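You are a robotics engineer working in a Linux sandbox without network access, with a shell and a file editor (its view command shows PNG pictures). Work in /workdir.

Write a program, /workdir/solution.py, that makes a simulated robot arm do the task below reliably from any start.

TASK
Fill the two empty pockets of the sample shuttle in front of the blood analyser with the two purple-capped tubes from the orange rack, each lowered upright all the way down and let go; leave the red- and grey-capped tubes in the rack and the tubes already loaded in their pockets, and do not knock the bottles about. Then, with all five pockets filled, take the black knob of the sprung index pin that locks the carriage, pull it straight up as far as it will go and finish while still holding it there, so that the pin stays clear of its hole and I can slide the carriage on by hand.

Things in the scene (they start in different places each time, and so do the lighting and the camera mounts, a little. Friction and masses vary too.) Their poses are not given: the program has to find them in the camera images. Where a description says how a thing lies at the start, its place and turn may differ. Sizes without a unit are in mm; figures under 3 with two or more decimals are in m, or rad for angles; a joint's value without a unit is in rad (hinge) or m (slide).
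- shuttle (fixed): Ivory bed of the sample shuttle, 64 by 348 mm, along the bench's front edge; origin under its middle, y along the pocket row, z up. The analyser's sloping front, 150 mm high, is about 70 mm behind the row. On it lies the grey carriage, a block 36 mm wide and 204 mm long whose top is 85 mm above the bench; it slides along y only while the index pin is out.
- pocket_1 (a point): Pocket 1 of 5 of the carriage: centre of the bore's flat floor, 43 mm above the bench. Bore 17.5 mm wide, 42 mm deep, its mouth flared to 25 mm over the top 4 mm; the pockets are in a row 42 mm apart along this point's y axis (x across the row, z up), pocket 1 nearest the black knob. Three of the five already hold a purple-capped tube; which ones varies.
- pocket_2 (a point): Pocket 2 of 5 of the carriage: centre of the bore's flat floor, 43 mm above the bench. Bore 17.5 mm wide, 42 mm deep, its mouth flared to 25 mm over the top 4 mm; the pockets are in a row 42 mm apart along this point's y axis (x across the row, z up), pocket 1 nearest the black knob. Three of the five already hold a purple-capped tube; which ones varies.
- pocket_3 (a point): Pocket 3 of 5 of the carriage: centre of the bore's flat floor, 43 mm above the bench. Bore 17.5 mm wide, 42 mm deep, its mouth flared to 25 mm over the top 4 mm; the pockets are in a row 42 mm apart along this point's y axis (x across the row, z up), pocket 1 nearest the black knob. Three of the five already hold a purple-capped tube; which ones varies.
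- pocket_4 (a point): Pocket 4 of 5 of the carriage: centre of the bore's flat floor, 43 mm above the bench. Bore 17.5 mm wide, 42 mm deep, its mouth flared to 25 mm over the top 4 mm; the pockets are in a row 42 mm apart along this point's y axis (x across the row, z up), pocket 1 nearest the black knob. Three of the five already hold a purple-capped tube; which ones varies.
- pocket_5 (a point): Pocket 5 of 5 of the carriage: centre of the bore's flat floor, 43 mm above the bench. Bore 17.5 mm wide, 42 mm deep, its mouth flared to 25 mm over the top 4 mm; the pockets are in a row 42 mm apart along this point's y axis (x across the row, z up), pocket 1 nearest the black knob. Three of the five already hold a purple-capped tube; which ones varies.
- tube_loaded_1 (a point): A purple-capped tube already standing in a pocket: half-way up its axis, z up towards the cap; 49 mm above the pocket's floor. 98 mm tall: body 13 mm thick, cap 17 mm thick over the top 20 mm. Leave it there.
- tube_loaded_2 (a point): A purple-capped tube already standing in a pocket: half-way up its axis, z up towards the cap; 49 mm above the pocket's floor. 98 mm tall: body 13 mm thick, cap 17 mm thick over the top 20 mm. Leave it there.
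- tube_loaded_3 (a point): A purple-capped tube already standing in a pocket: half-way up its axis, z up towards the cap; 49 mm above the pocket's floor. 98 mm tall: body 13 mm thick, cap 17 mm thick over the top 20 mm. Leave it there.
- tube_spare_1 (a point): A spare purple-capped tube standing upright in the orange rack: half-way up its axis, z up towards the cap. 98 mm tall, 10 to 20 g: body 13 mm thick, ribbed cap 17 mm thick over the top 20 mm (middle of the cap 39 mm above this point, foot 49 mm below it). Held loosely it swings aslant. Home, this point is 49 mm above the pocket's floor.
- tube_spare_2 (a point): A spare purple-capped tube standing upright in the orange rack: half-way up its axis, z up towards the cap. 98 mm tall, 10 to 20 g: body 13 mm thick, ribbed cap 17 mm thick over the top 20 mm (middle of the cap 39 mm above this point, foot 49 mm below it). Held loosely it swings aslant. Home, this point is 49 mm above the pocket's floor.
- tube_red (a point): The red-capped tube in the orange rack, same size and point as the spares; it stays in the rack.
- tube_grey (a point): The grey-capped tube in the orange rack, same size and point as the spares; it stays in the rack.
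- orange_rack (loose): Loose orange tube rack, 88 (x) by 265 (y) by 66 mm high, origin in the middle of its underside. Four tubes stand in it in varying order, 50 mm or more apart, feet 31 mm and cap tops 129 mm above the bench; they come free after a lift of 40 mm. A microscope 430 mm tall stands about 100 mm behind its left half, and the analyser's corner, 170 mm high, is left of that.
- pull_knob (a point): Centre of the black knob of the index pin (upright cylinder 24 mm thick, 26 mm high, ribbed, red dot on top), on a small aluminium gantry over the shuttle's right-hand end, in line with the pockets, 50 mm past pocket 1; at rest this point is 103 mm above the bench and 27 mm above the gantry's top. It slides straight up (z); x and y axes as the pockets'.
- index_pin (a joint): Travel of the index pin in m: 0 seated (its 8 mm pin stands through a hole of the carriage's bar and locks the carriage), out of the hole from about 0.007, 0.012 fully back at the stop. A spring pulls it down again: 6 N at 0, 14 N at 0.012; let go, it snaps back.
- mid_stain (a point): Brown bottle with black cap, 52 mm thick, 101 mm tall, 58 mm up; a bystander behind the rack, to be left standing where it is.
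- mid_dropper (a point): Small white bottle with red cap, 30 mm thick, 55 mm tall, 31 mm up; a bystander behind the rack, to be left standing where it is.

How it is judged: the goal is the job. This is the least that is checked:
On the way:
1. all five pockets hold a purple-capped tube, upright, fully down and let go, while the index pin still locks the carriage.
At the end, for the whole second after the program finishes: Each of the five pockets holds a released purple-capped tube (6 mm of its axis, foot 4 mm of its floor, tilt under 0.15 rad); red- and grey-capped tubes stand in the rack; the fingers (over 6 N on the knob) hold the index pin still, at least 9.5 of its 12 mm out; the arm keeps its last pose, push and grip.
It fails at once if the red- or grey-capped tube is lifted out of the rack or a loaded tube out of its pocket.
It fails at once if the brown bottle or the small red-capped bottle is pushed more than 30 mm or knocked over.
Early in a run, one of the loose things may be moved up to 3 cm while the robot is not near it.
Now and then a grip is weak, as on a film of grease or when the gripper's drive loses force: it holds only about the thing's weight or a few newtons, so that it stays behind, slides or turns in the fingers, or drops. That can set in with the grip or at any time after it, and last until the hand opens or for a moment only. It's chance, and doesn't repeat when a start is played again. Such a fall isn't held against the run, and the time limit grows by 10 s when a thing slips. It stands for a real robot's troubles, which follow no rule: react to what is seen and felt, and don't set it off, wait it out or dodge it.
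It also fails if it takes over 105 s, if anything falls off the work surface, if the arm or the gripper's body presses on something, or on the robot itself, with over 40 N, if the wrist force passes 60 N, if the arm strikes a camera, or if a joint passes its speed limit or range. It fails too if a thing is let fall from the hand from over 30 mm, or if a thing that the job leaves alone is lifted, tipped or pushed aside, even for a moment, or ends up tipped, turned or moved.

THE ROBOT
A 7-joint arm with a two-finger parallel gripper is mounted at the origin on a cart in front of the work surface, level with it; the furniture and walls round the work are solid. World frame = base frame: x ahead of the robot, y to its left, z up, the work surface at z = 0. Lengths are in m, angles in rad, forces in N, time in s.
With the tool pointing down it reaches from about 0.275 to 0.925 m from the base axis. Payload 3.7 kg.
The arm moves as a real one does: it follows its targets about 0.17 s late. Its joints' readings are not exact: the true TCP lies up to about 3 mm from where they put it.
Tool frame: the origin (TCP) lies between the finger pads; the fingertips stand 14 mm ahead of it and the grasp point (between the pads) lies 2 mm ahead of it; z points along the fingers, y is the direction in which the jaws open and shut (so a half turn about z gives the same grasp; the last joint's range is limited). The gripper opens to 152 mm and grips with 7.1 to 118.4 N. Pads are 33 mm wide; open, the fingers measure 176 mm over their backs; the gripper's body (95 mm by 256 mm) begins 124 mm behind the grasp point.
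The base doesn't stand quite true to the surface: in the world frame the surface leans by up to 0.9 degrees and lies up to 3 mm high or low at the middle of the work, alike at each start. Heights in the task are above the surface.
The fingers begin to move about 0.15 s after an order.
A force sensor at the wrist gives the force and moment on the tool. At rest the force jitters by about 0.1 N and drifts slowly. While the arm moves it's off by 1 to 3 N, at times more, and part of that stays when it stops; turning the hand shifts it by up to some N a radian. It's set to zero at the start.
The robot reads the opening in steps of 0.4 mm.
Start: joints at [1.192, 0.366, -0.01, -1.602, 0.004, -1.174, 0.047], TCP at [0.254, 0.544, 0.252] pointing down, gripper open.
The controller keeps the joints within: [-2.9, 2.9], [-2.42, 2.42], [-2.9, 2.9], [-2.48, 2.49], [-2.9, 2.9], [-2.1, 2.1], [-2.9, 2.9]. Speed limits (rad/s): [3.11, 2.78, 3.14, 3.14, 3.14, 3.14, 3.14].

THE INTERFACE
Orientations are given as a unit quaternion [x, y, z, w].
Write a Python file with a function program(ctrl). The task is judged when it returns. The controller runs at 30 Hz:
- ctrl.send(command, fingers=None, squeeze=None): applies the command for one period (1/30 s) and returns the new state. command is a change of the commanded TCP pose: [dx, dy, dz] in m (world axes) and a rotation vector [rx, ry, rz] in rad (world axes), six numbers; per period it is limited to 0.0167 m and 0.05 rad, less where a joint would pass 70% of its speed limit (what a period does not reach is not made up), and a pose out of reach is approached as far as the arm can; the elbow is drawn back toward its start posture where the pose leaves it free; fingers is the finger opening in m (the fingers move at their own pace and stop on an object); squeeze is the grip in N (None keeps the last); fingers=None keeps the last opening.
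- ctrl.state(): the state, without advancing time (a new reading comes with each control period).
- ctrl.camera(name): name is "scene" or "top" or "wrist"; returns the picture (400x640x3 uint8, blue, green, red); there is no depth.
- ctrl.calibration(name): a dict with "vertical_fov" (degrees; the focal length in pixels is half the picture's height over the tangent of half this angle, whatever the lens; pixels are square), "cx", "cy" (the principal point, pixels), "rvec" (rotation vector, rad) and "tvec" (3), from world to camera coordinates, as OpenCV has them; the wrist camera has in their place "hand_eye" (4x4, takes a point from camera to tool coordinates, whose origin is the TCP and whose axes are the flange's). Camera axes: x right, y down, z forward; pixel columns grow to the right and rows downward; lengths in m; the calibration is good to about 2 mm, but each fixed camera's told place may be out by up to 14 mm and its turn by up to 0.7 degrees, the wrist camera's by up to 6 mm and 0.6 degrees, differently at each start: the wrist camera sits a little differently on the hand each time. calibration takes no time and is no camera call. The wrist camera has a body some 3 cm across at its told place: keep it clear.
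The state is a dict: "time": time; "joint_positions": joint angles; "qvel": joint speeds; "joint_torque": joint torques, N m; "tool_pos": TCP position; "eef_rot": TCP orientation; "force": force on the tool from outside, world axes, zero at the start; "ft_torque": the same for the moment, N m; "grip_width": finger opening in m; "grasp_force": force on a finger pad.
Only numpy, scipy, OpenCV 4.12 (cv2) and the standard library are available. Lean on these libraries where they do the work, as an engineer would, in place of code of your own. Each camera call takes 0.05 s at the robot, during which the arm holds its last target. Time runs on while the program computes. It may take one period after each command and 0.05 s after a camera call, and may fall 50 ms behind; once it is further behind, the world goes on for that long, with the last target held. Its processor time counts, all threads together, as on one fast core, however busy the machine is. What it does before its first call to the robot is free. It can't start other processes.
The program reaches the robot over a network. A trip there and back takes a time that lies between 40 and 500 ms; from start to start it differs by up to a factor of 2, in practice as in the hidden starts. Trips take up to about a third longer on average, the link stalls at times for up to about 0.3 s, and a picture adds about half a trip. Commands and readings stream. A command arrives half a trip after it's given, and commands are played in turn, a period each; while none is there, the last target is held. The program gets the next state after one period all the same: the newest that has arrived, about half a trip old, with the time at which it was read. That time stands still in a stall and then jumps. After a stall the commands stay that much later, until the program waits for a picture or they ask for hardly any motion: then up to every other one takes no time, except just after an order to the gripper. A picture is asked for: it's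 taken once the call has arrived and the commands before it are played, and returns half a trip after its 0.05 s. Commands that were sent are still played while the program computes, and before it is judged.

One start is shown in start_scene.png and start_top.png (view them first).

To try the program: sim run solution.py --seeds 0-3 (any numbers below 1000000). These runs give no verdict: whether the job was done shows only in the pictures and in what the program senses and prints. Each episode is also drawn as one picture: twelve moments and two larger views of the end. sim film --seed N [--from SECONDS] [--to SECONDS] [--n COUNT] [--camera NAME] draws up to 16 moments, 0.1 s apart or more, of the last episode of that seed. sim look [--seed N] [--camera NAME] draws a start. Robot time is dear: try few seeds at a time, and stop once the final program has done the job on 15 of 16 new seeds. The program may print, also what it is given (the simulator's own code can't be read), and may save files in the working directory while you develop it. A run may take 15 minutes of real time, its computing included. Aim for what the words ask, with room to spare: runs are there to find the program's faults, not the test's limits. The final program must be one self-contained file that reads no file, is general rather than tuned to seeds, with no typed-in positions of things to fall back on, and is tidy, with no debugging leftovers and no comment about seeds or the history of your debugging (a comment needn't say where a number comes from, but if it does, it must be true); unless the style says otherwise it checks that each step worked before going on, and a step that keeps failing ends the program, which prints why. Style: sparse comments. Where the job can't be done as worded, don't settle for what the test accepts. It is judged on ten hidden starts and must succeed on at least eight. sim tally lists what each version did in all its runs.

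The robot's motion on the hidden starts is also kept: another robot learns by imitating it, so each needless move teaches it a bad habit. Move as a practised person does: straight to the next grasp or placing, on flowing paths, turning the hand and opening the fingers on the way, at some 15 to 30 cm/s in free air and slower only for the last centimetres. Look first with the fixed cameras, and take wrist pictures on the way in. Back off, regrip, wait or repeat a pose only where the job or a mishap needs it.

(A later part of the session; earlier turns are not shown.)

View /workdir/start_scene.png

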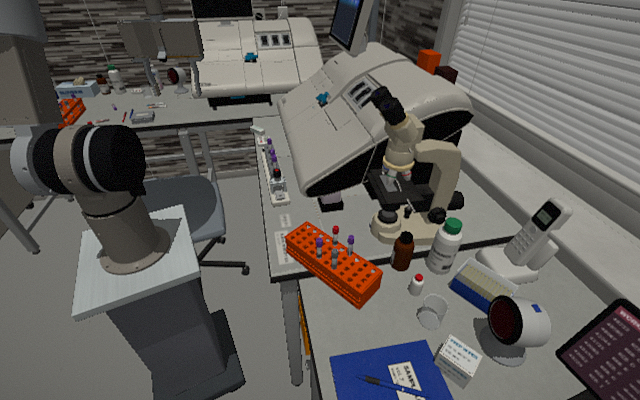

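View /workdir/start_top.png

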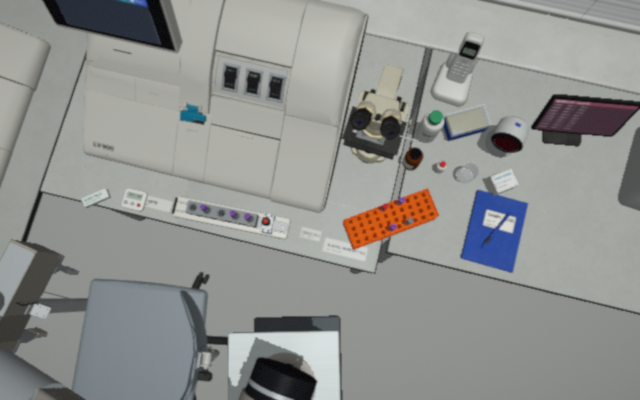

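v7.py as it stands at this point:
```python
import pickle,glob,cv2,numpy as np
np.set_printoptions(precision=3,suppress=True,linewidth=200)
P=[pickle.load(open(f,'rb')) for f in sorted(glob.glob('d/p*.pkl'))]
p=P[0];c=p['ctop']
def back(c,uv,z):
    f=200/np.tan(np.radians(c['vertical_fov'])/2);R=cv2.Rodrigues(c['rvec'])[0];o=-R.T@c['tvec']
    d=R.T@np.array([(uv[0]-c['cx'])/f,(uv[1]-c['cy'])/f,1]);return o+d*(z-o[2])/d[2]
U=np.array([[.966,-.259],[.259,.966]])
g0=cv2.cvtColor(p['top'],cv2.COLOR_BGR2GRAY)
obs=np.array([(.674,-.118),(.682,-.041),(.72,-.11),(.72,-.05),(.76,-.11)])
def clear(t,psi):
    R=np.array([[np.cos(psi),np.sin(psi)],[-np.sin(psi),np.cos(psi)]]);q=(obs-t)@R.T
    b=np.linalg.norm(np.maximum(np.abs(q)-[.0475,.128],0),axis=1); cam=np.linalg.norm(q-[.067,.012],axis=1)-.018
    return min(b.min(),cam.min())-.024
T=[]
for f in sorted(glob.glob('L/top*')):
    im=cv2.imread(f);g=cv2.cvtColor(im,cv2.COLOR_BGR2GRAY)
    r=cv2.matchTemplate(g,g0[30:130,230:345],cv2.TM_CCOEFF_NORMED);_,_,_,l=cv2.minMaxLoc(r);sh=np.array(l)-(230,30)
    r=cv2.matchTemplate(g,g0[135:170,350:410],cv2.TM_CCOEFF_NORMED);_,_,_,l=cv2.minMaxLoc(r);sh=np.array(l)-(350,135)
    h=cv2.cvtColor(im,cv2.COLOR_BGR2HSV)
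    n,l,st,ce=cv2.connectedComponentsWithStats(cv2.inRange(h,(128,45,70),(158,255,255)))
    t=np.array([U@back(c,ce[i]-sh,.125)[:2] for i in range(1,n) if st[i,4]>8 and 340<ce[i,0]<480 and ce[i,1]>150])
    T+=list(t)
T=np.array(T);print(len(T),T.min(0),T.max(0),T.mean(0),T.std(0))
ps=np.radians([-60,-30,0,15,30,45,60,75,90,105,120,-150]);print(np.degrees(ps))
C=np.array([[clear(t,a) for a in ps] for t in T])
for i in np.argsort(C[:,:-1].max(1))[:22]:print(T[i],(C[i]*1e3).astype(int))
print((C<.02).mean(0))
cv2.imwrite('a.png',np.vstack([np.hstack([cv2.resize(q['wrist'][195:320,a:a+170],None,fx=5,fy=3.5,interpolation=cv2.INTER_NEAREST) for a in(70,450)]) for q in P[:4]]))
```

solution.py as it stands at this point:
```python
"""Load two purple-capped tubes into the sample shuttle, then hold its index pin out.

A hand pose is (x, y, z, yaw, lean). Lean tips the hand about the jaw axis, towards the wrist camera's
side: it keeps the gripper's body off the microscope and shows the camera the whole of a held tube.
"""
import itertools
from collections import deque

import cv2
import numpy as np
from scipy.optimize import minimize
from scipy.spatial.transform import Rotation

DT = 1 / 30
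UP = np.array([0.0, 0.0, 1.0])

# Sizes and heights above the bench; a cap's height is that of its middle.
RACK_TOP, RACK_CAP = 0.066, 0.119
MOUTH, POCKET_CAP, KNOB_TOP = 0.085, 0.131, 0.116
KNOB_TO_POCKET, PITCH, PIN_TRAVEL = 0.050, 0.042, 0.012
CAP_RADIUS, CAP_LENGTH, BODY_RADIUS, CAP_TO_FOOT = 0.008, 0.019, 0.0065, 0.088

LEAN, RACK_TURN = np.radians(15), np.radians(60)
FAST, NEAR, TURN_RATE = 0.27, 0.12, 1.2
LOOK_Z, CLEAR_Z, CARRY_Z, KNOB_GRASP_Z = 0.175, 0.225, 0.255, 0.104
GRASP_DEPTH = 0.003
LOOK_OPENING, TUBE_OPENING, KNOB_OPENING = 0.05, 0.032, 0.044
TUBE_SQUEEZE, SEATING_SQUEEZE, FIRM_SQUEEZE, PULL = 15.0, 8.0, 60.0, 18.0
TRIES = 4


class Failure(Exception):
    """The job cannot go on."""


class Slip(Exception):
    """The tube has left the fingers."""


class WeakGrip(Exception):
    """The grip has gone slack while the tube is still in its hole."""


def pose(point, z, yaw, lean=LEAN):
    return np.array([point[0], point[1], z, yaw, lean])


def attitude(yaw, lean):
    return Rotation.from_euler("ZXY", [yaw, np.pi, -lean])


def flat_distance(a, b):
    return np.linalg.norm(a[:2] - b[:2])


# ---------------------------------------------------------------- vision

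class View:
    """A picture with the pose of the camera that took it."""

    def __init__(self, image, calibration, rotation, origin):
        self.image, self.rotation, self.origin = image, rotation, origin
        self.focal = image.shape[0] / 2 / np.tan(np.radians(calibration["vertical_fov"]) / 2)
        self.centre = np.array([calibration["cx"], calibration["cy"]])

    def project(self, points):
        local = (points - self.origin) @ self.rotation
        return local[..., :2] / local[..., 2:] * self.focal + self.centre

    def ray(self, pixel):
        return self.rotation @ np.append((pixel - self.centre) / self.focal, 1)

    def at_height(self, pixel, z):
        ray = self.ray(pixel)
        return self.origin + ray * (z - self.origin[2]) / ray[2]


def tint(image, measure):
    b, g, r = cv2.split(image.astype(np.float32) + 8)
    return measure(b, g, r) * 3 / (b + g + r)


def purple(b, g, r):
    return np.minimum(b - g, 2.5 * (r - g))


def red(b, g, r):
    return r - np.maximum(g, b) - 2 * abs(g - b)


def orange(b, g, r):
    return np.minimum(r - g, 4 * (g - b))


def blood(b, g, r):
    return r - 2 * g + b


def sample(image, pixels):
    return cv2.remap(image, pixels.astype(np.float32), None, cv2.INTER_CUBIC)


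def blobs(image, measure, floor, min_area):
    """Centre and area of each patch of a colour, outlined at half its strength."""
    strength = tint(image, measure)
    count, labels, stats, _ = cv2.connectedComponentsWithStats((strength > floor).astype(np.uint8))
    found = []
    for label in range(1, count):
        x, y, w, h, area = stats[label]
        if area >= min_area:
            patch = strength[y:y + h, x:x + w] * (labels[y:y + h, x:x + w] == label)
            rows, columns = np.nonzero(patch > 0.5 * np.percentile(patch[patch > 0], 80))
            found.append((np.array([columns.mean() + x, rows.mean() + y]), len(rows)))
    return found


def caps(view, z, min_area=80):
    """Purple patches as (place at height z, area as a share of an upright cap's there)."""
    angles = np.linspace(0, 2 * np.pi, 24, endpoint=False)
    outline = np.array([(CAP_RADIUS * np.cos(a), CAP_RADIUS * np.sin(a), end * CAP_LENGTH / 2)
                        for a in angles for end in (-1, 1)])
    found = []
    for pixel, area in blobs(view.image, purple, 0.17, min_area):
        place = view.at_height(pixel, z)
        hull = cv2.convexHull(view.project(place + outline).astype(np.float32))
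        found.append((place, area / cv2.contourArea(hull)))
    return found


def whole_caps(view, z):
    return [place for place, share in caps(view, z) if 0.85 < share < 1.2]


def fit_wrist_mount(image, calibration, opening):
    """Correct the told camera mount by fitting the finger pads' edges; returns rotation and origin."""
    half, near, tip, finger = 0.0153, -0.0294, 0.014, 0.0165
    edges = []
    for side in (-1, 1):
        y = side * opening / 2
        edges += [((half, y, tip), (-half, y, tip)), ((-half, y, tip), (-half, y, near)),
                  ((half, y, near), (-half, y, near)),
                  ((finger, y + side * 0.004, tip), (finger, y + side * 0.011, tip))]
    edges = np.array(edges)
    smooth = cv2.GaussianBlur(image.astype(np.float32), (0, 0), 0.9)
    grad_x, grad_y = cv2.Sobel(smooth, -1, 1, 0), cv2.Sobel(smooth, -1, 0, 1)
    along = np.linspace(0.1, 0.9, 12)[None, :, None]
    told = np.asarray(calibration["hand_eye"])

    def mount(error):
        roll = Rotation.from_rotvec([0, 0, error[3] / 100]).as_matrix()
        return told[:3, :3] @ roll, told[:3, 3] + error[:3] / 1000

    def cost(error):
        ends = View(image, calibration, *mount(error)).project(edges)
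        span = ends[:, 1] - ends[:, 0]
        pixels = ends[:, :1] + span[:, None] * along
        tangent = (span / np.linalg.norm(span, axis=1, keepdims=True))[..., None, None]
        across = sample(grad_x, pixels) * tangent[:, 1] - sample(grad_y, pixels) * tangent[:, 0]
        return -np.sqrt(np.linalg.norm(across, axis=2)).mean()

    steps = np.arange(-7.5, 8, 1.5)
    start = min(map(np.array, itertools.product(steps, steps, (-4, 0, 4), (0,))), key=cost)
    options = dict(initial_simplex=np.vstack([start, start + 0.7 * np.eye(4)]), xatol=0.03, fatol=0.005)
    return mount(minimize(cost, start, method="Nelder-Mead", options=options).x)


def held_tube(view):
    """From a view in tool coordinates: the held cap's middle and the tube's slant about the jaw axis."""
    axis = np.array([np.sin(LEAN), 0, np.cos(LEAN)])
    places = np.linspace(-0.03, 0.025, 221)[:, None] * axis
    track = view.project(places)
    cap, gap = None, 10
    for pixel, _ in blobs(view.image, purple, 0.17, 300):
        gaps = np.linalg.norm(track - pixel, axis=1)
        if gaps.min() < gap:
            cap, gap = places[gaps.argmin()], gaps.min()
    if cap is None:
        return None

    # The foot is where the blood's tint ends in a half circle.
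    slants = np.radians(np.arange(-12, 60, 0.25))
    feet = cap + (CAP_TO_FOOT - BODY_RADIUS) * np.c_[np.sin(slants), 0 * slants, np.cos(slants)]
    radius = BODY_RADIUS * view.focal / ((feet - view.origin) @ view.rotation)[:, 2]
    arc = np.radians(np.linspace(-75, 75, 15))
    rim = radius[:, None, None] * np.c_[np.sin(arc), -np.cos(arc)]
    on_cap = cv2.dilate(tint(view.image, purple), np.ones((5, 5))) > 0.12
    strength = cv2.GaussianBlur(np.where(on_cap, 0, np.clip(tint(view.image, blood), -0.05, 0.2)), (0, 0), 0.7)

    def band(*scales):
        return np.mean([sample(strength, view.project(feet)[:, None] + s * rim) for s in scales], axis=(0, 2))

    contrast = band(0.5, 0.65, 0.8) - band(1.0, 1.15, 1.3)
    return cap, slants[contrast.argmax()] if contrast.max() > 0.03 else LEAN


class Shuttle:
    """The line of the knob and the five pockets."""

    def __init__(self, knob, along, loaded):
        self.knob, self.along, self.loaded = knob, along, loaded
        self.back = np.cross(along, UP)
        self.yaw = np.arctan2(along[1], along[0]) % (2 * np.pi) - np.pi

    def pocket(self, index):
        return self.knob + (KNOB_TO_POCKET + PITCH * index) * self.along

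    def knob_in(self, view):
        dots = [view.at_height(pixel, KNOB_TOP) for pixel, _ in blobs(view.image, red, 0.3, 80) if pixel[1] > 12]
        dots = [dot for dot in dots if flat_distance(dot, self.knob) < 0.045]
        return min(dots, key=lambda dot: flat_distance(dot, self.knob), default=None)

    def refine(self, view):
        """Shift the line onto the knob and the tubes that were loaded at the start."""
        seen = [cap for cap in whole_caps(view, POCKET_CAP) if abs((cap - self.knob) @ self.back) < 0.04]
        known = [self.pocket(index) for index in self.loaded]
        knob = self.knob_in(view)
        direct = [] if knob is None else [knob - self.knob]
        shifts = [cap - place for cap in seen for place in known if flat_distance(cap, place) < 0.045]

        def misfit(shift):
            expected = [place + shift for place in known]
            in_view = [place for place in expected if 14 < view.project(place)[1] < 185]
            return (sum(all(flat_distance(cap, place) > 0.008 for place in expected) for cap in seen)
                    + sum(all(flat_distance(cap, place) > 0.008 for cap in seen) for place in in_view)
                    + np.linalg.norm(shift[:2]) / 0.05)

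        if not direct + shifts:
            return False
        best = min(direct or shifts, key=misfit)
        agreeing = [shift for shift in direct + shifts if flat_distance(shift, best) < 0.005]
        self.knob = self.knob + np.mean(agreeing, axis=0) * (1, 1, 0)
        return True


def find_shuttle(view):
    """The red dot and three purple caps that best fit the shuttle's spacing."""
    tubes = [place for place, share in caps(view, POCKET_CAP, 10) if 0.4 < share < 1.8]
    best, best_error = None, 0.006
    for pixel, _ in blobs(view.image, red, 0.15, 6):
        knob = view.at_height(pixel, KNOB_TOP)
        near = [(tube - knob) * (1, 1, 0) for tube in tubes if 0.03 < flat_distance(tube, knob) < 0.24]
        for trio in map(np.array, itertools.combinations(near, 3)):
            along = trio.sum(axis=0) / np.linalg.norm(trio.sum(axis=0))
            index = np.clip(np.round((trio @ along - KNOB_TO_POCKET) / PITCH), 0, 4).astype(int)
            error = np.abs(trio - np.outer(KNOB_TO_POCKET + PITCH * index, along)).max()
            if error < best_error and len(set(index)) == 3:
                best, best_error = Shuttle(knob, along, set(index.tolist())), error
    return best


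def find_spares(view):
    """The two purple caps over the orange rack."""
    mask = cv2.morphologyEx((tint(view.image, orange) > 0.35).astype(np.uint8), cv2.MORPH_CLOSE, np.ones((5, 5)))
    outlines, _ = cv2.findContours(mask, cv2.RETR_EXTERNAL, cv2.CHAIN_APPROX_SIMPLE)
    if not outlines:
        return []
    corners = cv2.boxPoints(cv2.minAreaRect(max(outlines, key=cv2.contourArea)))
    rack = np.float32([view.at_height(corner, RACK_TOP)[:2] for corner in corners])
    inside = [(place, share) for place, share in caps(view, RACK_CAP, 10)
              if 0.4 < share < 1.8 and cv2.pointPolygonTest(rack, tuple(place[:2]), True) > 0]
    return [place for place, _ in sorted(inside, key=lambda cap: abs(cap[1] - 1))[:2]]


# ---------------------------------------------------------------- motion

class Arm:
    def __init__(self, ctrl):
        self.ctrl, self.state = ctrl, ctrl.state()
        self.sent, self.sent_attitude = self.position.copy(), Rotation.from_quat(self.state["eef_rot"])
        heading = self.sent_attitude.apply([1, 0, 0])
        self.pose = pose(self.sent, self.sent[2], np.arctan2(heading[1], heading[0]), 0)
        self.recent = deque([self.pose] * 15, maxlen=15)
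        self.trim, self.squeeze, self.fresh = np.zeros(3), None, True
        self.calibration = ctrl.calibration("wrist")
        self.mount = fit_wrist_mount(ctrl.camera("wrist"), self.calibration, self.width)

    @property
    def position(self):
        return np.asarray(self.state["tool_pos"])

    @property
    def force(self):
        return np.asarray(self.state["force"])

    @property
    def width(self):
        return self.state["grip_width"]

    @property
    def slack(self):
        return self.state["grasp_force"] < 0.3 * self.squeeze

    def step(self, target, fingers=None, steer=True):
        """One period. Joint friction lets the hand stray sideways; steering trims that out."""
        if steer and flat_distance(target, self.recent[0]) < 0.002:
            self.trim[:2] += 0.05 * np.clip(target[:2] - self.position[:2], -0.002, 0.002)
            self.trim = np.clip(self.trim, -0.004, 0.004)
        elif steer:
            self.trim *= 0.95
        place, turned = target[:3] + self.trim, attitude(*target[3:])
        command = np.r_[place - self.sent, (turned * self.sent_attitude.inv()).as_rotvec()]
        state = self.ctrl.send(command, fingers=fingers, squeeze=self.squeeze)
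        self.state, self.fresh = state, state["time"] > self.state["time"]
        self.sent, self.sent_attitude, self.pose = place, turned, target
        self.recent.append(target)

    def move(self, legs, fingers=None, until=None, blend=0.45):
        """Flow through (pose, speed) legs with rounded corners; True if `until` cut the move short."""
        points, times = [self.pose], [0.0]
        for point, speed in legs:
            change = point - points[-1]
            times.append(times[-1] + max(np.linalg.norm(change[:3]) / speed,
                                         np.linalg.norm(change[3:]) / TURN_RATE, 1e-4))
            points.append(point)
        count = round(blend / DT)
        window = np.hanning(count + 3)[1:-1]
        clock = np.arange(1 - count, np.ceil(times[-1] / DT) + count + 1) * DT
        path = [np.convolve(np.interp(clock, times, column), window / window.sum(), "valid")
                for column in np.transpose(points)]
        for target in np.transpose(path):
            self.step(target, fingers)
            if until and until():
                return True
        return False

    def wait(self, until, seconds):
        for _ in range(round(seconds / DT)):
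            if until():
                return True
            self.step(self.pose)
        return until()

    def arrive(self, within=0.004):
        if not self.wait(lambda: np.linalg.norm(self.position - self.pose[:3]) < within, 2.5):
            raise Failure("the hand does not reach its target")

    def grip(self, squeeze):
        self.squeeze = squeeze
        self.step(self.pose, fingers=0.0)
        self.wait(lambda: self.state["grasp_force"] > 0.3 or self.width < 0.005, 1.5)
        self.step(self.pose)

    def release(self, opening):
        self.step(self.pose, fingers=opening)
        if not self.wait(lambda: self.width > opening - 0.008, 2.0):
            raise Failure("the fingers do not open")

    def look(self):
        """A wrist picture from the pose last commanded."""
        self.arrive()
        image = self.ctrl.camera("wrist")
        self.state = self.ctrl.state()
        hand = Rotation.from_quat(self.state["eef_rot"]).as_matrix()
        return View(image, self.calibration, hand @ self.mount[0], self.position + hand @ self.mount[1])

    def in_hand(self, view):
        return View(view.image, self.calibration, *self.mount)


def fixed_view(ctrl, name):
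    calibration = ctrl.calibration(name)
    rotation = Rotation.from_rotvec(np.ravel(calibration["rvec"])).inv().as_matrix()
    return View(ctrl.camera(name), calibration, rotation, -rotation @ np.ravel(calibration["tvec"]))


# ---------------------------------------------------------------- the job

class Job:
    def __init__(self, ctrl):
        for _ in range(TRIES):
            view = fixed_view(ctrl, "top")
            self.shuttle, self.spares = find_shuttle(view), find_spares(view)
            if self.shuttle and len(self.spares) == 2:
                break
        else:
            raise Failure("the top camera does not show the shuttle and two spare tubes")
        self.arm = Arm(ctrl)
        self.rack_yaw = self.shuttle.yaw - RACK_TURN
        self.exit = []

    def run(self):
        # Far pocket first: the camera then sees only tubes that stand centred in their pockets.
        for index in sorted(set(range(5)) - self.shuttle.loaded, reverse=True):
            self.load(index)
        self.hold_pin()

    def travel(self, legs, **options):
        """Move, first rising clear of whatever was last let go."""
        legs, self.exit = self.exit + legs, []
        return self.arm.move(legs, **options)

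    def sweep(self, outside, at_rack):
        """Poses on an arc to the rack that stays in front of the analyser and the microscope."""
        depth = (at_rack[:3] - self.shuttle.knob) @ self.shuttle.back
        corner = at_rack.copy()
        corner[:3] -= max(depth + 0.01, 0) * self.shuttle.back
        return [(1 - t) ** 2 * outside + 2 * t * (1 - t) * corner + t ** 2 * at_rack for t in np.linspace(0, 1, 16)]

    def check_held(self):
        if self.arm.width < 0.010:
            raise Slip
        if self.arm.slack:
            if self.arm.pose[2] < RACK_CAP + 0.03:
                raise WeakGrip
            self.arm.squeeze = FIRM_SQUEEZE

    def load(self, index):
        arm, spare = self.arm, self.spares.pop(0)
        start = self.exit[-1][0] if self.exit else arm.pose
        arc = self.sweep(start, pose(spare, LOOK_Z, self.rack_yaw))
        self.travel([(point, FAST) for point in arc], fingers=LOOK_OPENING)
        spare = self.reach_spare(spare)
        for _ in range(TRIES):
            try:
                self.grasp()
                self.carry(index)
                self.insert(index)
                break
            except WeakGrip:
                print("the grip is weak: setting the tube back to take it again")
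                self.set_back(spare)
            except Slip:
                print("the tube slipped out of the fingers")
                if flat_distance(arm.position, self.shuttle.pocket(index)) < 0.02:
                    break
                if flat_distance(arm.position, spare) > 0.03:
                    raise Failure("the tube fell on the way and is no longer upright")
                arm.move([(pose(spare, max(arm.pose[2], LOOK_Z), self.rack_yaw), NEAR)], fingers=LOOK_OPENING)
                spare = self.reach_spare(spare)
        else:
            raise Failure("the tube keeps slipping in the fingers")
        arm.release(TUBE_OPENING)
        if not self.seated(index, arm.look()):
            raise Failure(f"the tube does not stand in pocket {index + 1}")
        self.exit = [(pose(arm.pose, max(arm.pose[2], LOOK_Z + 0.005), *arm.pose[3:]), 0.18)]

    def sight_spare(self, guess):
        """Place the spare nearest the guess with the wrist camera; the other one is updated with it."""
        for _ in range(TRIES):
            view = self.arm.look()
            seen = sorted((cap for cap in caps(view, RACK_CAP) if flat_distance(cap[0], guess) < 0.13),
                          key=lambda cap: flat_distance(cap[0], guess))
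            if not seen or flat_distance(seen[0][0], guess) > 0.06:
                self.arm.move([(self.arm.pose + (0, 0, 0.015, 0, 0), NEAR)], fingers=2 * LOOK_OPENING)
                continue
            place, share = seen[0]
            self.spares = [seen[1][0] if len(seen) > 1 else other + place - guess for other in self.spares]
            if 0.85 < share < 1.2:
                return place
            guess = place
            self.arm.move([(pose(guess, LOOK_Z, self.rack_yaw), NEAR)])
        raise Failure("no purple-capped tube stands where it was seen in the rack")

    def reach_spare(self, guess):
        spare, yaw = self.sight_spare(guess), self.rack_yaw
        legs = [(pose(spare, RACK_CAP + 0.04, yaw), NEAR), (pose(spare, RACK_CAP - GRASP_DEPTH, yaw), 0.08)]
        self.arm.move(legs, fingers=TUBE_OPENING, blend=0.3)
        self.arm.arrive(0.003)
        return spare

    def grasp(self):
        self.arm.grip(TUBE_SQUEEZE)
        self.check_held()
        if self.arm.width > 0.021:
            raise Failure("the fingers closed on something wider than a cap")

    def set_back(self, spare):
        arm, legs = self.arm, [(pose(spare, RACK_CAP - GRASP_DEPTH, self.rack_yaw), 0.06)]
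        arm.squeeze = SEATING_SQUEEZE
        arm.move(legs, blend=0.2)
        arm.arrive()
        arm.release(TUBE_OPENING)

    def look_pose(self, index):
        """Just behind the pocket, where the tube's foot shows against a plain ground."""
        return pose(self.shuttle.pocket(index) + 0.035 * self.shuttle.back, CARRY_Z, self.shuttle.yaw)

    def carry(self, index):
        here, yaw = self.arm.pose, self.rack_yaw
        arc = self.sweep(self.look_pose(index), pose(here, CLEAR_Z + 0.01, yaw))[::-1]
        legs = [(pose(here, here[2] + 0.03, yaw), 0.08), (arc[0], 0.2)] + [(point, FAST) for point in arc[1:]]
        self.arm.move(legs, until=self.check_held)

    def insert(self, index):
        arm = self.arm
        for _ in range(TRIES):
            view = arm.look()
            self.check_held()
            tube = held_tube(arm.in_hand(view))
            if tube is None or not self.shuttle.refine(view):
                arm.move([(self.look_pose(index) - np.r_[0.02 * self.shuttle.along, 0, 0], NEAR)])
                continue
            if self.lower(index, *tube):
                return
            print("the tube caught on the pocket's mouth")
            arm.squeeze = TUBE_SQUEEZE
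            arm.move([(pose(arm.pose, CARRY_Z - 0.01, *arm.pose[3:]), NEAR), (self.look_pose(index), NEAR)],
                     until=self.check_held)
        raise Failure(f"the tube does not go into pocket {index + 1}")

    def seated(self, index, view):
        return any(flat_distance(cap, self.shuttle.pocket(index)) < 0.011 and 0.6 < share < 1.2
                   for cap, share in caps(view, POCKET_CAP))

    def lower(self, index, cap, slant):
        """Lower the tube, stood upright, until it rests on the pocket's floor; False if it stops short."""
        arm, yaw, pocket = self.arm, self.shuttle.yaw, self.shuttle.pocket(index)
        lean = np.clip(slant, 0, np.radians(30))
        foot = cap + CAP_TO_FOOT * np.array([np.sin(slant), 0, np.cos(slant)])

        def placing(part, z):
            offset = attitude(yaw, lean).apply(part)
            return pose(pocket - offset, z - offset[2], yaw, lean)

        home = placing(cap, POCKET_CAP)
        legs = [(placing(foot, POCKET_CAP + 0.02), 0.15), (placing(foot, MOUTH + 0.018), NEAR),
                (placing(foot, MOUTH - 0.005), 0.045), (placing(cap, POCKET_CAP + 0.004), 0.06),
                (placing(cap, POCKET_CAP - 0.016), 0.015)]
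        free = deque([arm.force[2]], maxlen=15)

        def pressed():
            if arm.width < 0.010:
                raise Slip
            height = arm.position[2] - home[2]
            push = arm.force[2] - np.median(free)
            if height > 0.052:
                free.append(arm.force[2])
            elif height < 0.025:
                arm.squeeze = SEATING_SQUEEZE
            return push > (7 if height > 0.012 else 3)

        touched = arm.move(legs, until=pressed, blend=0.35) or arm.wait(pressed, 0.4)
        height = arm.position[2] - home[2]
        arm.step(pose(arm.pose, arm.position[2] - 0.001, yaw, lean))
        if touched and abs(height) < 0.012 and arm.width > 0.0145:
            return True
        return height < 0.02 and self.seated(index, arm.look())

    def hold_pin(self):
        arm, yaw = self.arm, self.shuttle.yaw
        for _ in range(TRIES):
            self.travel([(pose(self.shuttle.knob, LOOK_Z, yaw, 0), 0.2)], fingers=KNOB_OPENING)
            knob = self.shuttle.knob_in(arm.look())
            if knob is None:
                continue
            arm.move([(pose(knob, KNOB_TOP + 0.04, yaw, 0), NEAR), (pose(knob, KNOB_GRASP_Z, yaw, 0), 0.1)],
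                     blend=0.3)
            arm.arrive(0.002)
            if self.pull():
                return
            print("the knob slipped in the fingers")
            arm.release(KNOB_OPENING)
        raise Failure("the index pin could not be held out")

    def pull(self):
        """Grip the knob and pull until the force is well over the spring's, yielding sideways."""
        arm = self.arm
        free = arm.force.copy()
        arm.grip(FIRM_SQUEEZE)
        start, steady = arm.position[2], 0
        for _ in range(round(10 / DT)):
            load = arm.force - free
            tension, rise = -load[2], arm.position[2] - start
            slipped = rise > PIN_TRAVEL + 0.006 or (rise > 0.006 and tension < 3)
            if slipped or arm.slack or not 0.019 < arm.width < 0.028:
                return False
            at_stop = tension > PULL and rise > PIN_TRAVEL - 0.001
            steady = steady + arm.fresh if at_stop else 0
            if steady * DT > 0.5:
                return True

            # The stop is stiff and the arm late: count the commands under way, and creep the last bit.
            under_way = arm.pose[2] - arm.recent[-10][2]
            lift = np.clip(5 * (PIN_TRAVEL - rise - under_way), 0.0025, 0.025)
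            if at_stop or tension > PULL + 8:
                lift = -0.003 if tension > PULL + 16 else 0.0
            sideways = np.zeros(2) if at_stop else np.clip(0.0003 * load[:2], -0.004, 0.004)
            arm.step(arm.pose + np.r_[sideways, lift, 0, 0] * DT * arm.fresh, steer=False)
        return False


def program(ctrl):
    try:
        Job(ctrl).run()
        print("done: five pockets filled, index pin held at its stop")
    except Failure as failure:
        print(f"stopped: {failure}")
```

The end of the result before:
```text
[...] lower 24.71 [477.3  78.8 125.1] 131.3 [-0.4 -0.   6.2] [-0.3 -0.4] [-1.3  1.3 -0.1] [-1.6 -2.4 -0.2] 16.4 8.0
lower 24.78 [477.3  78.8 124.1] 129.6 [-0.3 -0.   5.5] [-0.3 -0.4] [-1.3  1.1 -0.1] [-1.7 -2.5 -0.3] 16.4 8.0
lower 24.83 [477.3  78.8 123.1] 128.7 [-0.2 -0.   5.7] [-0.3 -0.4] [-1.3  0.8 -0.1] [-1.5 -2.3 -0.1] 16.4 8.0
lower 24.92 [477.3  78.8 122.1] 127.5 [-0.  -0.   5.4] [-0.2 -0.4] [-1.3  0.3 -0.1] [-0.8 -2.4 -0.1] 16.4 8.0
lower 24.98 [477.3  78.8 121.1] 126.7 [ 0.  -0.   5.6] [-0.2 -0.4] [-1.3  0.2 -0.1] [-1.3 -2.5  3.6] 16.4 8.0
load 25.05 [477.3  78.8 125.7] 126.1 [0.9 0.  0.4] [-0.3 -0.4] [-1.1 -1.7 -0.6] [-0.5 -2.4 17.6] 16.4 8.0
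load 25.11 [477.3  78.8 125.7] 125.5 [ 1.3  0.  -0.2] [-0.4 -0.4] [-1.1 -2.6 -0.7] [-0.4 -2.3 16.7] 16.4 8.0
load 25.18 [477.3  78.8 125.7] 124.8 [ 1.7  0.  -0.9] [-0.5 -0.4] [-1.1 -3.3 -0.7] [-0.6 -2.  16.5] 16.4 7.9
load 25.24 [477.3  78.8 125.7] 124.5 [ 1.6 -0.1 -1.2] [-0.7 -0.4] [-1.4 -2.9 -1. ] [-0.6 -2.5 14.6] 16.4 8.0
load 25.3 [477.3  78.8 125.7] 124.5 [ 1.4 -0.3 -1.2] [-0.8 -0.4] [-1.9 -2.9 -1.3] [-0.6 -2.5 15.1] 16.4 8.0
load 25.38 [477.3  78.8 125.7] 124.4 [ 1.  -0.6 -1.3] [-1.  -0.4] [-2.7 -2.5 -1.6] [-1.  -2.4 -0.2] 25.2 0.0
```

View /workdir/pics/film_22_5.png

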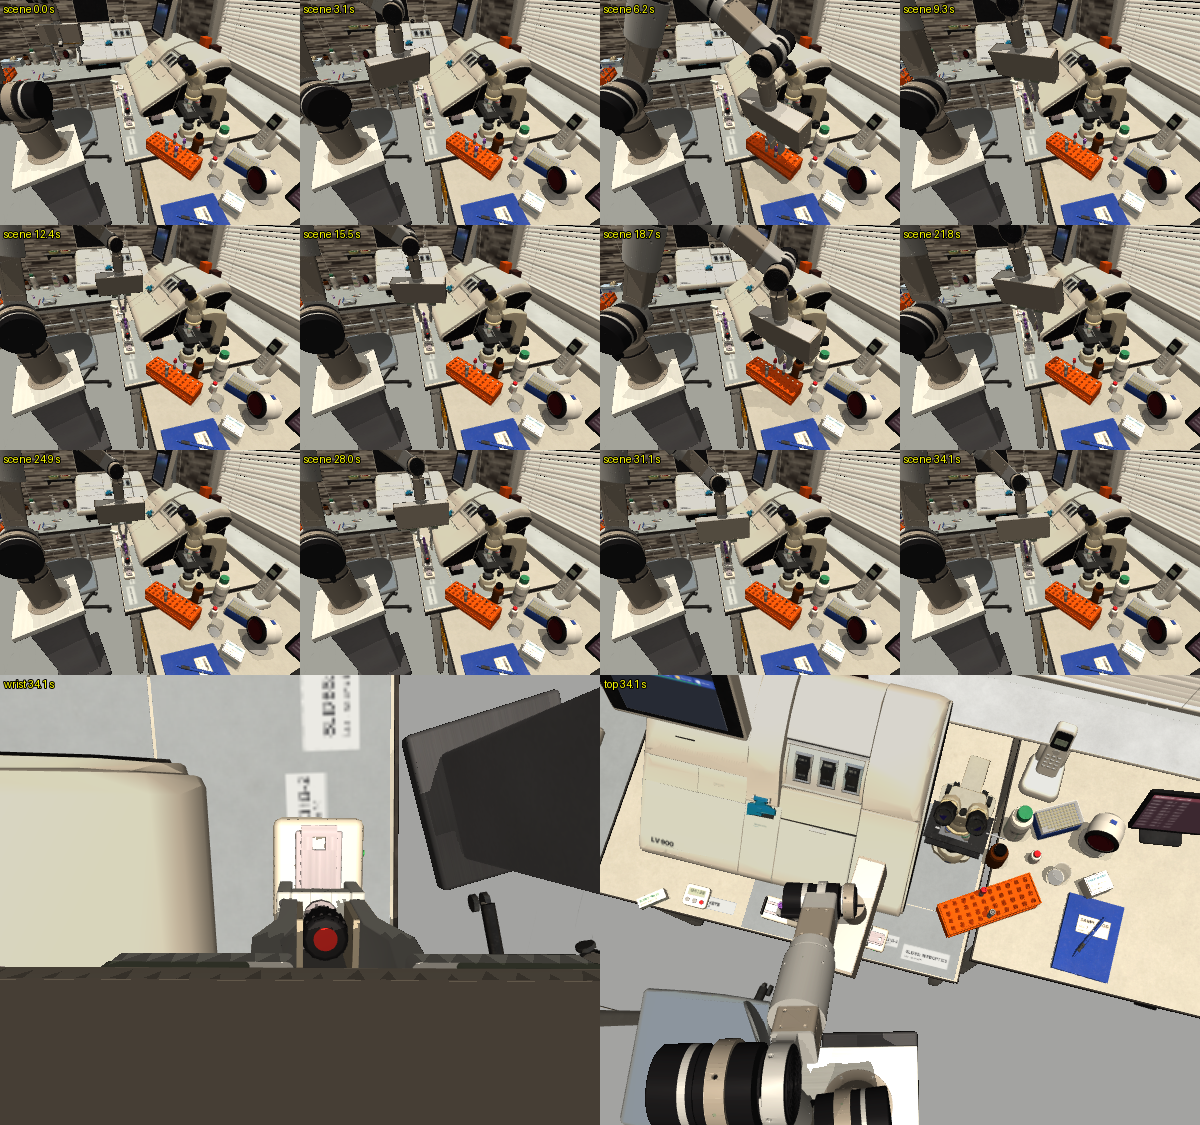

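```bash
cd /workdir; cat > ed.py <<'E'
s=open('solution.py').read()
def rep(a,b):
    global s
    assert s.count(a)==1,a
    s=s.replace(a,b)
def between(a,b,new):
    global s
    i=s.index(a); j=s.index(b,i); s=s[:i]+new+s[j:]
rep("0.0025, 0.025)","0.0012, 0.025)")
rep("arm.step(pose(arm.pose, arm.position[2] - 0.001, yaw, lean))","arm.step(pose(arm.pose, arm.position[2], yaw, lean))")
rep("push > (7 if","push > (9 if")
rep('''        arm, spare = self.arm, self.spares.pop(0)
''','''        arm, spare = self.arm, self.next_spare()
''')
between("    def sight_spare","    def reach_spare",'''    def next_spare(self):
        spares = self.spares or find_spares(fixed_view(self.ctrl, "top"))
        if not spares:
            raise Failure("no spare tube is seen in the rack")
        return spares[0]

    def sight_spare(self, guess):
        """Place the spare nearest the guess with the wrist camera, and note the other one if it shows."""
        for _ in range(TRIES):
            seen = sorted((cap for cap in caps(self.arm.look(), RACK_CAP) if flat_distance(cap[0], guess) < 0.13),
                          key=lambda cap: flat_distance(cap[0], guess))
            if not seen:
                self.arm.move([(self.arm.pose + (0, 0, 0.015, 0, 0), NEAR)], fingers=2 * LOOK_OPENING)
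                continue
            guess, share = seen[0]
            if 0.85 < share < 1.2:
                self.spares = [place for place, _ in seen[1:]]
                return guess
            self.arm.move([(pose(guess, LOOK_Z, self.rack_yaw), NEAR)])
        raise Failure("no purple-capped tube stands where it was seen in the rack")

''')
rep("        self.arm = Arm(ctrl)\n","        self.ctrl, self.arm = ctrl, Arm(ctrl)\n")
open('solution.py','w').write(s)
E
python3 ed.py
cat >> wrap.py <<'E'
        g=[(l[3]['grasp_force']) for l in LOG if l[0]=='carry']; print('  carry grip min',min(g) if g else None)
E
cat solution.py wrap.py > dev.py; sed -i 's/    T+=list(t)/    T+=list(t); (t[:,0].max()>.595) and print(f,t.tolist())/' v7.py; python3 v7.py | grep L/
```

```text
L/top104.png [[0.6001599195238891, -0.13731264294464093], [0.5378906111237698, -0.13868052655343122]]
L/top105.png [[0.5975029641829142, -0.2159912884289999], [0.5791102701161451, -0.16974142422586125]]
L/top106.png [[0.6163236214236181, -0.22165245766965544], [0.5655535298157663, -0.25711408408362846]]
L/top111.png [[0.6019648701182395, -0.2909983507449796], [0.5685714222516831, -0.25345981905687764]]
L/top113.png [[0.5980319418915365, -0.2325015739529228], [0.5250514122079406, -0.20441763335235041]]
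L/top123.png [[0.5997025553578034, -0.18727544406730443], [0.5447000146476194, -0.21575216854357734]]
L/top124.png [[0.6448145459089998, -0.14876169022401065], [0.5831823210800777, -0.15307549154036637]]
L/top125.png [[0.6128972159858017, -0.14193909747327751], [0.5529743882788145, -0.12675937776895765]]
L/top126.png [[0.6363904624693114, -0.16715489475271642], [0.5697610103470013, -0.21216562379899068]]
L/top130.png [[0.6073662081157197, -0.25186635954904163], [0.5881095707354824, -0.20543901627980884]]
L/top135.png [[0.6037110263886037, -0.22688953401607442], [0.5434227152878394, -0.2216390807207465]]
L/top144.png [[0.6320374431175091, -0.2570147666995922], [0.553547105501361, -0.2503330688473029]]
L/top154.png [[0.6201847756683715, -0.09570611599020895], [0.6249361086911723, -0.14500960848989844]]
```

```bash
cd /workdir; mv d/s* old/; sim run dev.py --seeds 124,154,151,121 2>&1
```

```text
seed 124: ran (33.07 s)
  peaks (forces smoothed over 0.04 s; joint_speed as a share of its limit): {'wrist_N': 27.45, 'joint_speed': 0.24}
  printed:
      caps [([0.5166, -0.2963], 1.0), ([0.5768, -0.3082], 0.97)]
      held (np.float64(-8.0), np.float64(14.8))
      shift [-25.5  -3.9] [([-0.0, 176.0], 1.01), ([50.7, 310.5], 2.67)] None
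      lower 4 True z 125.0 maxF on way [0.7 1.  1.7] end [ 0.1 -0.4 15.6] t 12.8
      caps [([0.5762, -0.3073], 0.96)]
      held (np.float64(-2.9), np.float64(15.2))
      shift [ 0.4 -1.3] [([-0.1, 49.9], 1.02), ([0.1, 92.1], 1.02), ([-0.2, 174.5], 0.78), ([25.6, 217.9], 2.57)] None
      lower 2 True z 124.4 maxF on way [0.6 0.8 1.3] end [-0.5  0.3 14.5] t 24.8
      pull True [  6.5   2.4 -24.3] rise 12.2 0.023200000000000002
    done: five pockets filled, index pin held at its stop
    d/s224032473.pkl
      carry grip min 14.623620808124542
seed 154: ran (32.92 s)
  peaks (forces smoothed over 0.04 s; joint_speed as a share of its limit): {'wrist_N': 31.73, 'joint_speed': 0.24}
  printed:
      caps [([0.5626, -0.3055], 1.03), ([0.5694, -0.2546], 1.03)]
      held (np.float64(-3.6), np.float64(15.5))
      shift [16.9 -6.2] [([-0.0, 134.0], 1.03), ([0.3, 216.5], 0.72), ([11.9, 261.8], 2.67)] None
      lower 3 True z 122.4 maxF on way [0.7 1.  1.2] end [-0.3  0.4 13.2] t 13.4
      caps [([0.5599, -0.3044], 0.99)]
      held (np.float64(-3.4), np.float64(15.5))
      shift [-0.9  0.6] [([0.3, 50.1], 1.03), ([0.1, 132.1], 0.69), ([29.6, 171.4], 2.66)] [-0.3 -0.1]
      lower 1 True z 127.7 maxF on way [1.6 0.6 1.1] end [-0.5  0.5 12.2] t 24.6
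      pull True [  6.6   1.  -28.4] rise 12.2 0.023200000000000002
    done: five pockets filled, index pin held at its stop
    d/s224032503.pkl
      carry grip min 14.943607477471232
seed 151: ran (30.6 s)
  peaks (forces smoothed over 0.04 s; joint_speed as a share of its limit): {'wrist_N': 38.32, 'joint_speed': 0.26}
  printed:
      caps [([0.4342, -0.3407], 1.0), ([0.4942, -0.3533], 1.0)]
      held (np.float64(-7.0), np.float64(14.0))
      shift [ 5.6 -4.1] [([2.3, 131.7], 0.75), ([24.4, 181.6], 2.73), ([8.7, 222.3], 0.2)] [0. 0.]
      lower 1 True z 124.9 maxF on way [0.6 0.9 1.6] end [-0.2  0.4 17.2] t 12.3
      caps [([0.4346, -0.3413], 1.0)]
      held (np.float64(-1.2), np.float64(14.5))
      shift [ 0.3 -0.1] [([-0.5, 89.6], 0.84), ([29.8, 129.6], 2.67)] [0. 0.]
      lower 0 True z 127.5 maxF on way [0.8 0.8 1.4] end [-1.6  0.9 16.8] t 22.6
      pull True [  6.2  -1.5 -35.2] rise 12.1 0.023200000000000002
    done: five pockets filled, index pin held at its stop
    d/s224023085.pkl
      carry grip min 14.842872224980965
seed 121: ran (32.24 s)
  peaks (forces smoothed over 0.04 s; joint_speed as a share of its limit): {'wrist_N': 32.07, 'joint_speed': 0.28}
  printed:
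      caps [([0.4369, -0.372], 1.01), ([0.4266, -0.3221], 0.98)]
      held (np.float64(-8.5), np.float64(14.5))
      shift [ 3.6 13.3] [([-0.1, 91.9], 1.02), ([0.1, 134.1], 1.01), ([19.5, 247.0], 2.65)] None
      lower 3 True z 124.5 maxF on way [0.9 0.6 1.1] end [ 0.2 -0.  15.9] t 13.1
      caps [([0.4264, -0.3228], 1.01)]
      held (np.float64(-3.6), np.float64(15.2))
      shift [-0.1 -0.5] [([0.2, 87.8], 0.51), ([24.2, 128.0], 2.59)] [0. 0.]
      lower 0 True z 127.5 maxF on way [1.2 0.8 1.1] end [ 0.8 -0.  15.8] t 24.3
      pull True [  6.4  -0.2 -28.3] rise 11.9 0.023200000000000002
    done: five pockets filled, index pin held at its stop
    d/s224031823.pkl
      carry grip min 14.892293015291216
seed 121 drawn, picture: /workdir/pics/film_26_121.png
seed 124 drawn, picture: /workdir/pics/film_26_124.png
seed 151 drawn, picture: /workdir/pics/film_26_151.png
seed 154 drawn, picture: /workdir/pics/film_26_154.png
4 run
```

```bash
cd /workdir; sim film --seed 154 --from 4 --to 9.5 --n 12 --camera top; sim film --seed 154 --from 4 --to 9.5 --n 12 --camera scene
```

```text
picture: /workdir/pics/part_0_154.png
picture: /workdir/pics/part_1_154.png
```

View /workdir/pics/part_0_154.png

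View /workdir/pics/part_1_154.png

```bash
cd /workdir; cat > clr.py <<'E'
from solution import *
import pickle,glob
U=np.array([[.966,.259],[-.259,.966]])
def w(u,v,z): return np.r_[U@(u,v),z]
eye=[w(.674+d*.6,v,.42-d*.8) for v in(-.118,-.041) for d in np.arange(0,.12,.02)]
an=[w(.519+d,v,.15+.76*d) for d in np.arange(0,.16,.01) for v in np.arange(.01,.45,.02)]
for f in sorted(glob.glob('d/s*')):
    log,_=pickle.load(open(f,'rb')); out=[]
    for pts,r in((np.array(eye),.024),(np.array(an),0)):
        best=(9,)
        for tag,q,tr,s in log:
            R=Rotation.from_quat(s['eef_rot']).as_matrix();L=(pts-s['tool_pos'])@R
            d=np.linalg.norm(np.maximum(np.abs(L-(0,0,-.172))-(.0475,.128,.05),0),axis=1).min()-r
            if d<best[0]:best=(round(d,3),tag,round(s['time'],1))
        out.append(best)
    print(f,out,'q7max',max(abs(l[3]['joint_positions'][6]) for l in log).round(2),'q6',max(l[3]['joint_positions'][5] for l in log).round(2),'q4',min(l[3]['joint_positions'][3] for l in log).round(2))
E
python3 clr.py
```

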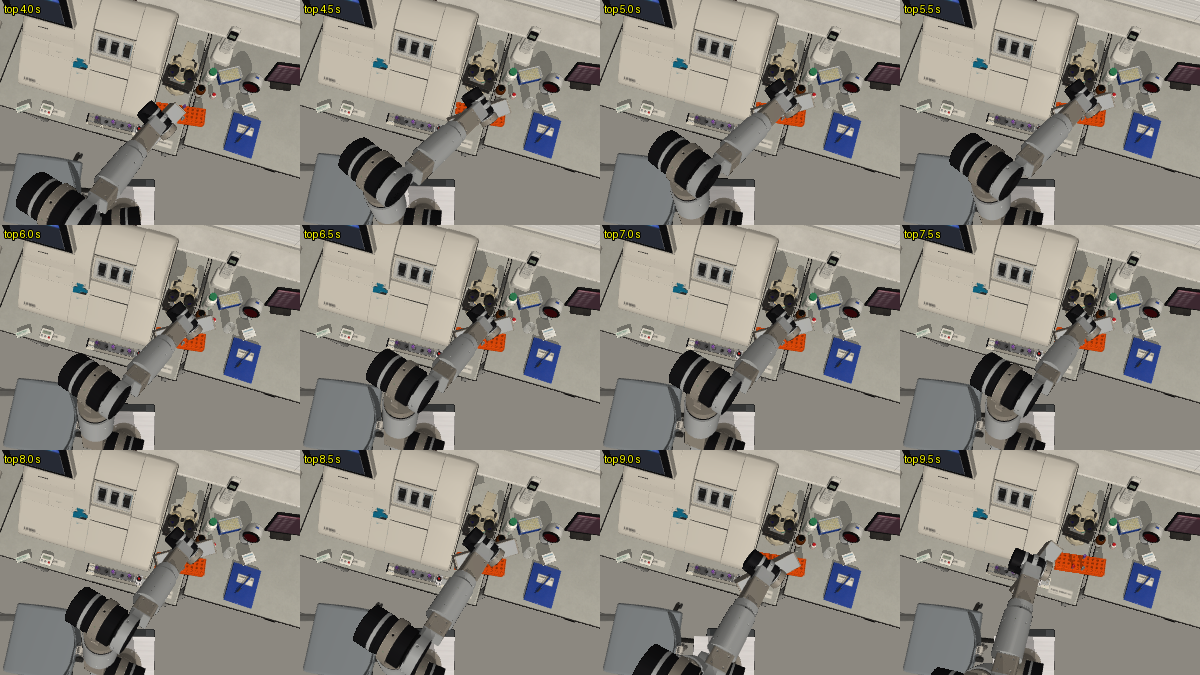

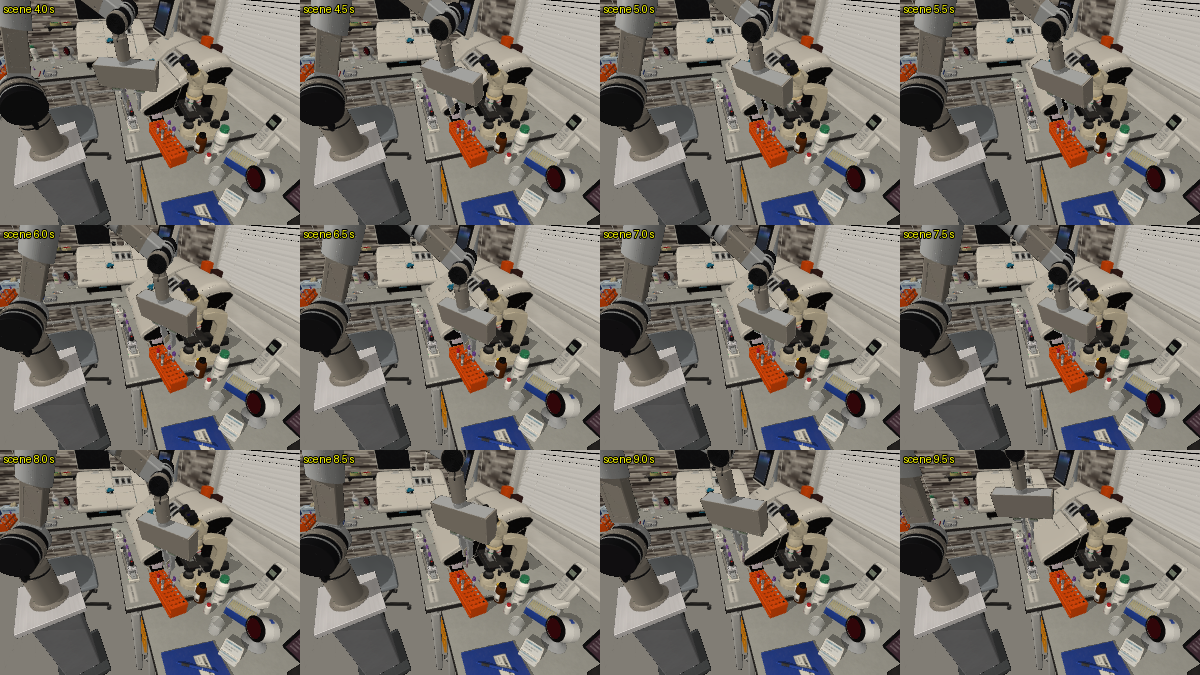

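```text
d/s224023085.pkl [(np.float64(0.049), 'lower', 20.0), (np.float64(0.035), 'pull', 27.0)] q7max 1.9 q6 -0.71 q4 -2.14
d/s224031823.pkl [(np.float64(0.079), 'carry', 20.9), (np.float64(0.035), 'pull', 28.6)] q7max 1.93 q6 -0.69 q4 -2.12
d/s224032473.pkl [(np.float64(0.031), 'carry', 19.6), (np.float64(0.032), 'pull', 29.3)] q7max 2.15 q6 -0.69 q4 -2.08
d/s224032503.pkl [(np.float64(0.021), 'carry', 8.3), (np.float64(0.029), 'pull', 29.3)] q7max 2.15 q6 -0.72 q4 -2.12
```

```bash
cd /workdir; cat > ed.py <<'E'
s=open('solution.py').read()
def rep(a,b):
    global s
    assert s.count(a)==1,a
    s=s.replace(a,b)
rep('''        corner[:3] -= max(depth + 0.01, 0) * self.shuttle.back
''','''        corner[:3] -= max(depth + 0.01, 0) * self.shuttle.back
        corner[2] = max(outside[2], at_rack[2]) + 0.01
''')
rep("0.035 * self.shuttle.back","0.03 * self.shuttle.back")
open('solution.py','w').write(s)
E
python3 ed.py; mv d/s* old/
cat > inj1.py <<'E'

# first lowering aimed 14 mm off; second tube gripped 12 deg aslant; first pull with a feeble squeeze
N={'l':0,'g':0,'p':0}
_l2=Job.lower
def l2(s,i,cap,sl):
    N['l']+=1
    return _l2(s,i,cap+(np.array([.014,0,0]) if N['l']==1 else 0),sl)
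Job.lower=l2
_g=Job.grasp
def g(s):
    N['g']+=1
    if N['g']==2:
        s.arm.move([(s.arm.pose+(0,0,0,0,-.2),.1)]); s.arm.wait(lambda:False,.5); _g(s)
        s.arm.move([(s.arm.pose+(0,0,.06,0,0),.08)])
    else: _g(s)
Job.grasp=g
_gr=Arm.grip
def gr(s,q):
    if q==FIRM_SQUEEZE:
        N['p']+=1
        if N['p']==1:q=7.1
    _gr(s,q)
Arm.grip=gr
E
cat > inj2.py <<'E'

# tube let slip 25 mm up the lift, second tube let slip half-way over
N={'c':0}
_c=Job.check_held
def c(s):
    a=s.arm
    if N['c']==0 and a.position[2]>.135 and a.position[1]<-.2 or N['c']==1 and a.position[1]>-.17 and a.position[2]>.2 and s.spares==[]:
        N['c']+=1; a.step(a.pose,fingers=.03); a.wait(lambda:False,.4); a.step(a.pose,fingers=0); a.wait(lambda:False,.5)
    _c(s)
Job.check_held=c
E
cat solution.py wrap.py inj1.py > i1.py; cat solution.py wrap.py inj2.py > i2.py; sim run i1.py --seeds 8; sim run i2.py --seeds 9-10
```

```text
seed 8: ran (17.94 s)
  peaks (forces smoothed over 0.04 s; joint_speed as a share of its limit): {'wrist_N': 29.2, 'joint_speed': 0.25}
  printed:
      caps [([0.4208, -0.3237], 1.01), ([0.4821, -0.3298], 0.95)]
      held (np.float64(-6.5), np.float64(14.3))
      shift [-3.   3.7] [([-0.1, 133.9], 1.01), ([0.1, 176.1], 0.98), ([25.7, 299.2], 2.69)] None
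      lower 4 False z 166.0 maxF on way [0.5 0.7 1.7] end [-1.  -0.7 30.1] t 12.4
    the tube caught on the pocket's mouth
    stopped: the hand does not reach its target
    d/s224127721.pkl
      carry grip min 14.941885638108943
seed 8 drawn, picture: /workdir/pics/film_27_8.png
1 run
seed 9: ran (27.9 s)
  peaks (forces smoothed over 0.04 s; joint_speed as a share of its limit): {'wrist_N': 19.41, 'joint_speed': 0.25}
  printed:
      caps [([0.4409, -0.3684], 0.97), ([0.5018, -0.356], 0.9)]
    the tube slipped out of the fingers
      caps [([0.4398, -0.3668], 0.95), ([0.4998, -0.3558], 0.93)]
      held (np.float64(-4.6), np.float64(17.8))
      shift [-14.5 -12.7] [([0.0, 134.0], 0.99), ([33.6, 311.2], 1.81)] None
      lower 4 True z 128.9 maxF on way [1.7 1.1 1.7] end [-0.4  0.9 13.2] t 16.9
      caps [([0.4957, -0.3532], 0.85)]
      caps [([0.495, -0.353], 0.86)]
    the tube slipped out of the fingers
    stopped: the tube fell on the way and is no longer upright
    d/s224187748.pkl
      carry grip min 0.0
seed 10: ran (29.87 s)
  peaks (forces smoothed over 0.04 s; joint_speed as a share of its limit): {'wrist_N': 21.02, 'joint_speed': 0.24}
  printed:
      caps [([0.4651, -0.3118], 1.0)]
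    the tube slipped out of the fingers
      caps [([0.4648, -0.3121], 0.98), ([0.5141, -0.3512], 0.29), ([0.4541, -0.0478], 0.98)]
    the grip is weak: setting the tube back to take it again
      held (np.float64(-4.3), np.float64(14.8))
      shift [ 1.6 -9.1] [([-0.0, 134.0], 1.01), ([24.3, 307.4], 2.58)] None
      lower 4 True z 128.9 maxF on way [0.7 0.8 0.7] end [-0.2 -0.2 16. ] t 19.4
      caps [([0.5157, -0.3448], 0.95)]
    the tube slipped out of the fingers
    stopped: the tube fell on the way and is no longer upright
    d/s224194157.pkl
      carry grip min 0.0
seed 9 drawn, picture: /workdir/pics/film_29_9.png
seed 10 drawn, picture: /workdir/pics/film_29_10.png
2 run
```

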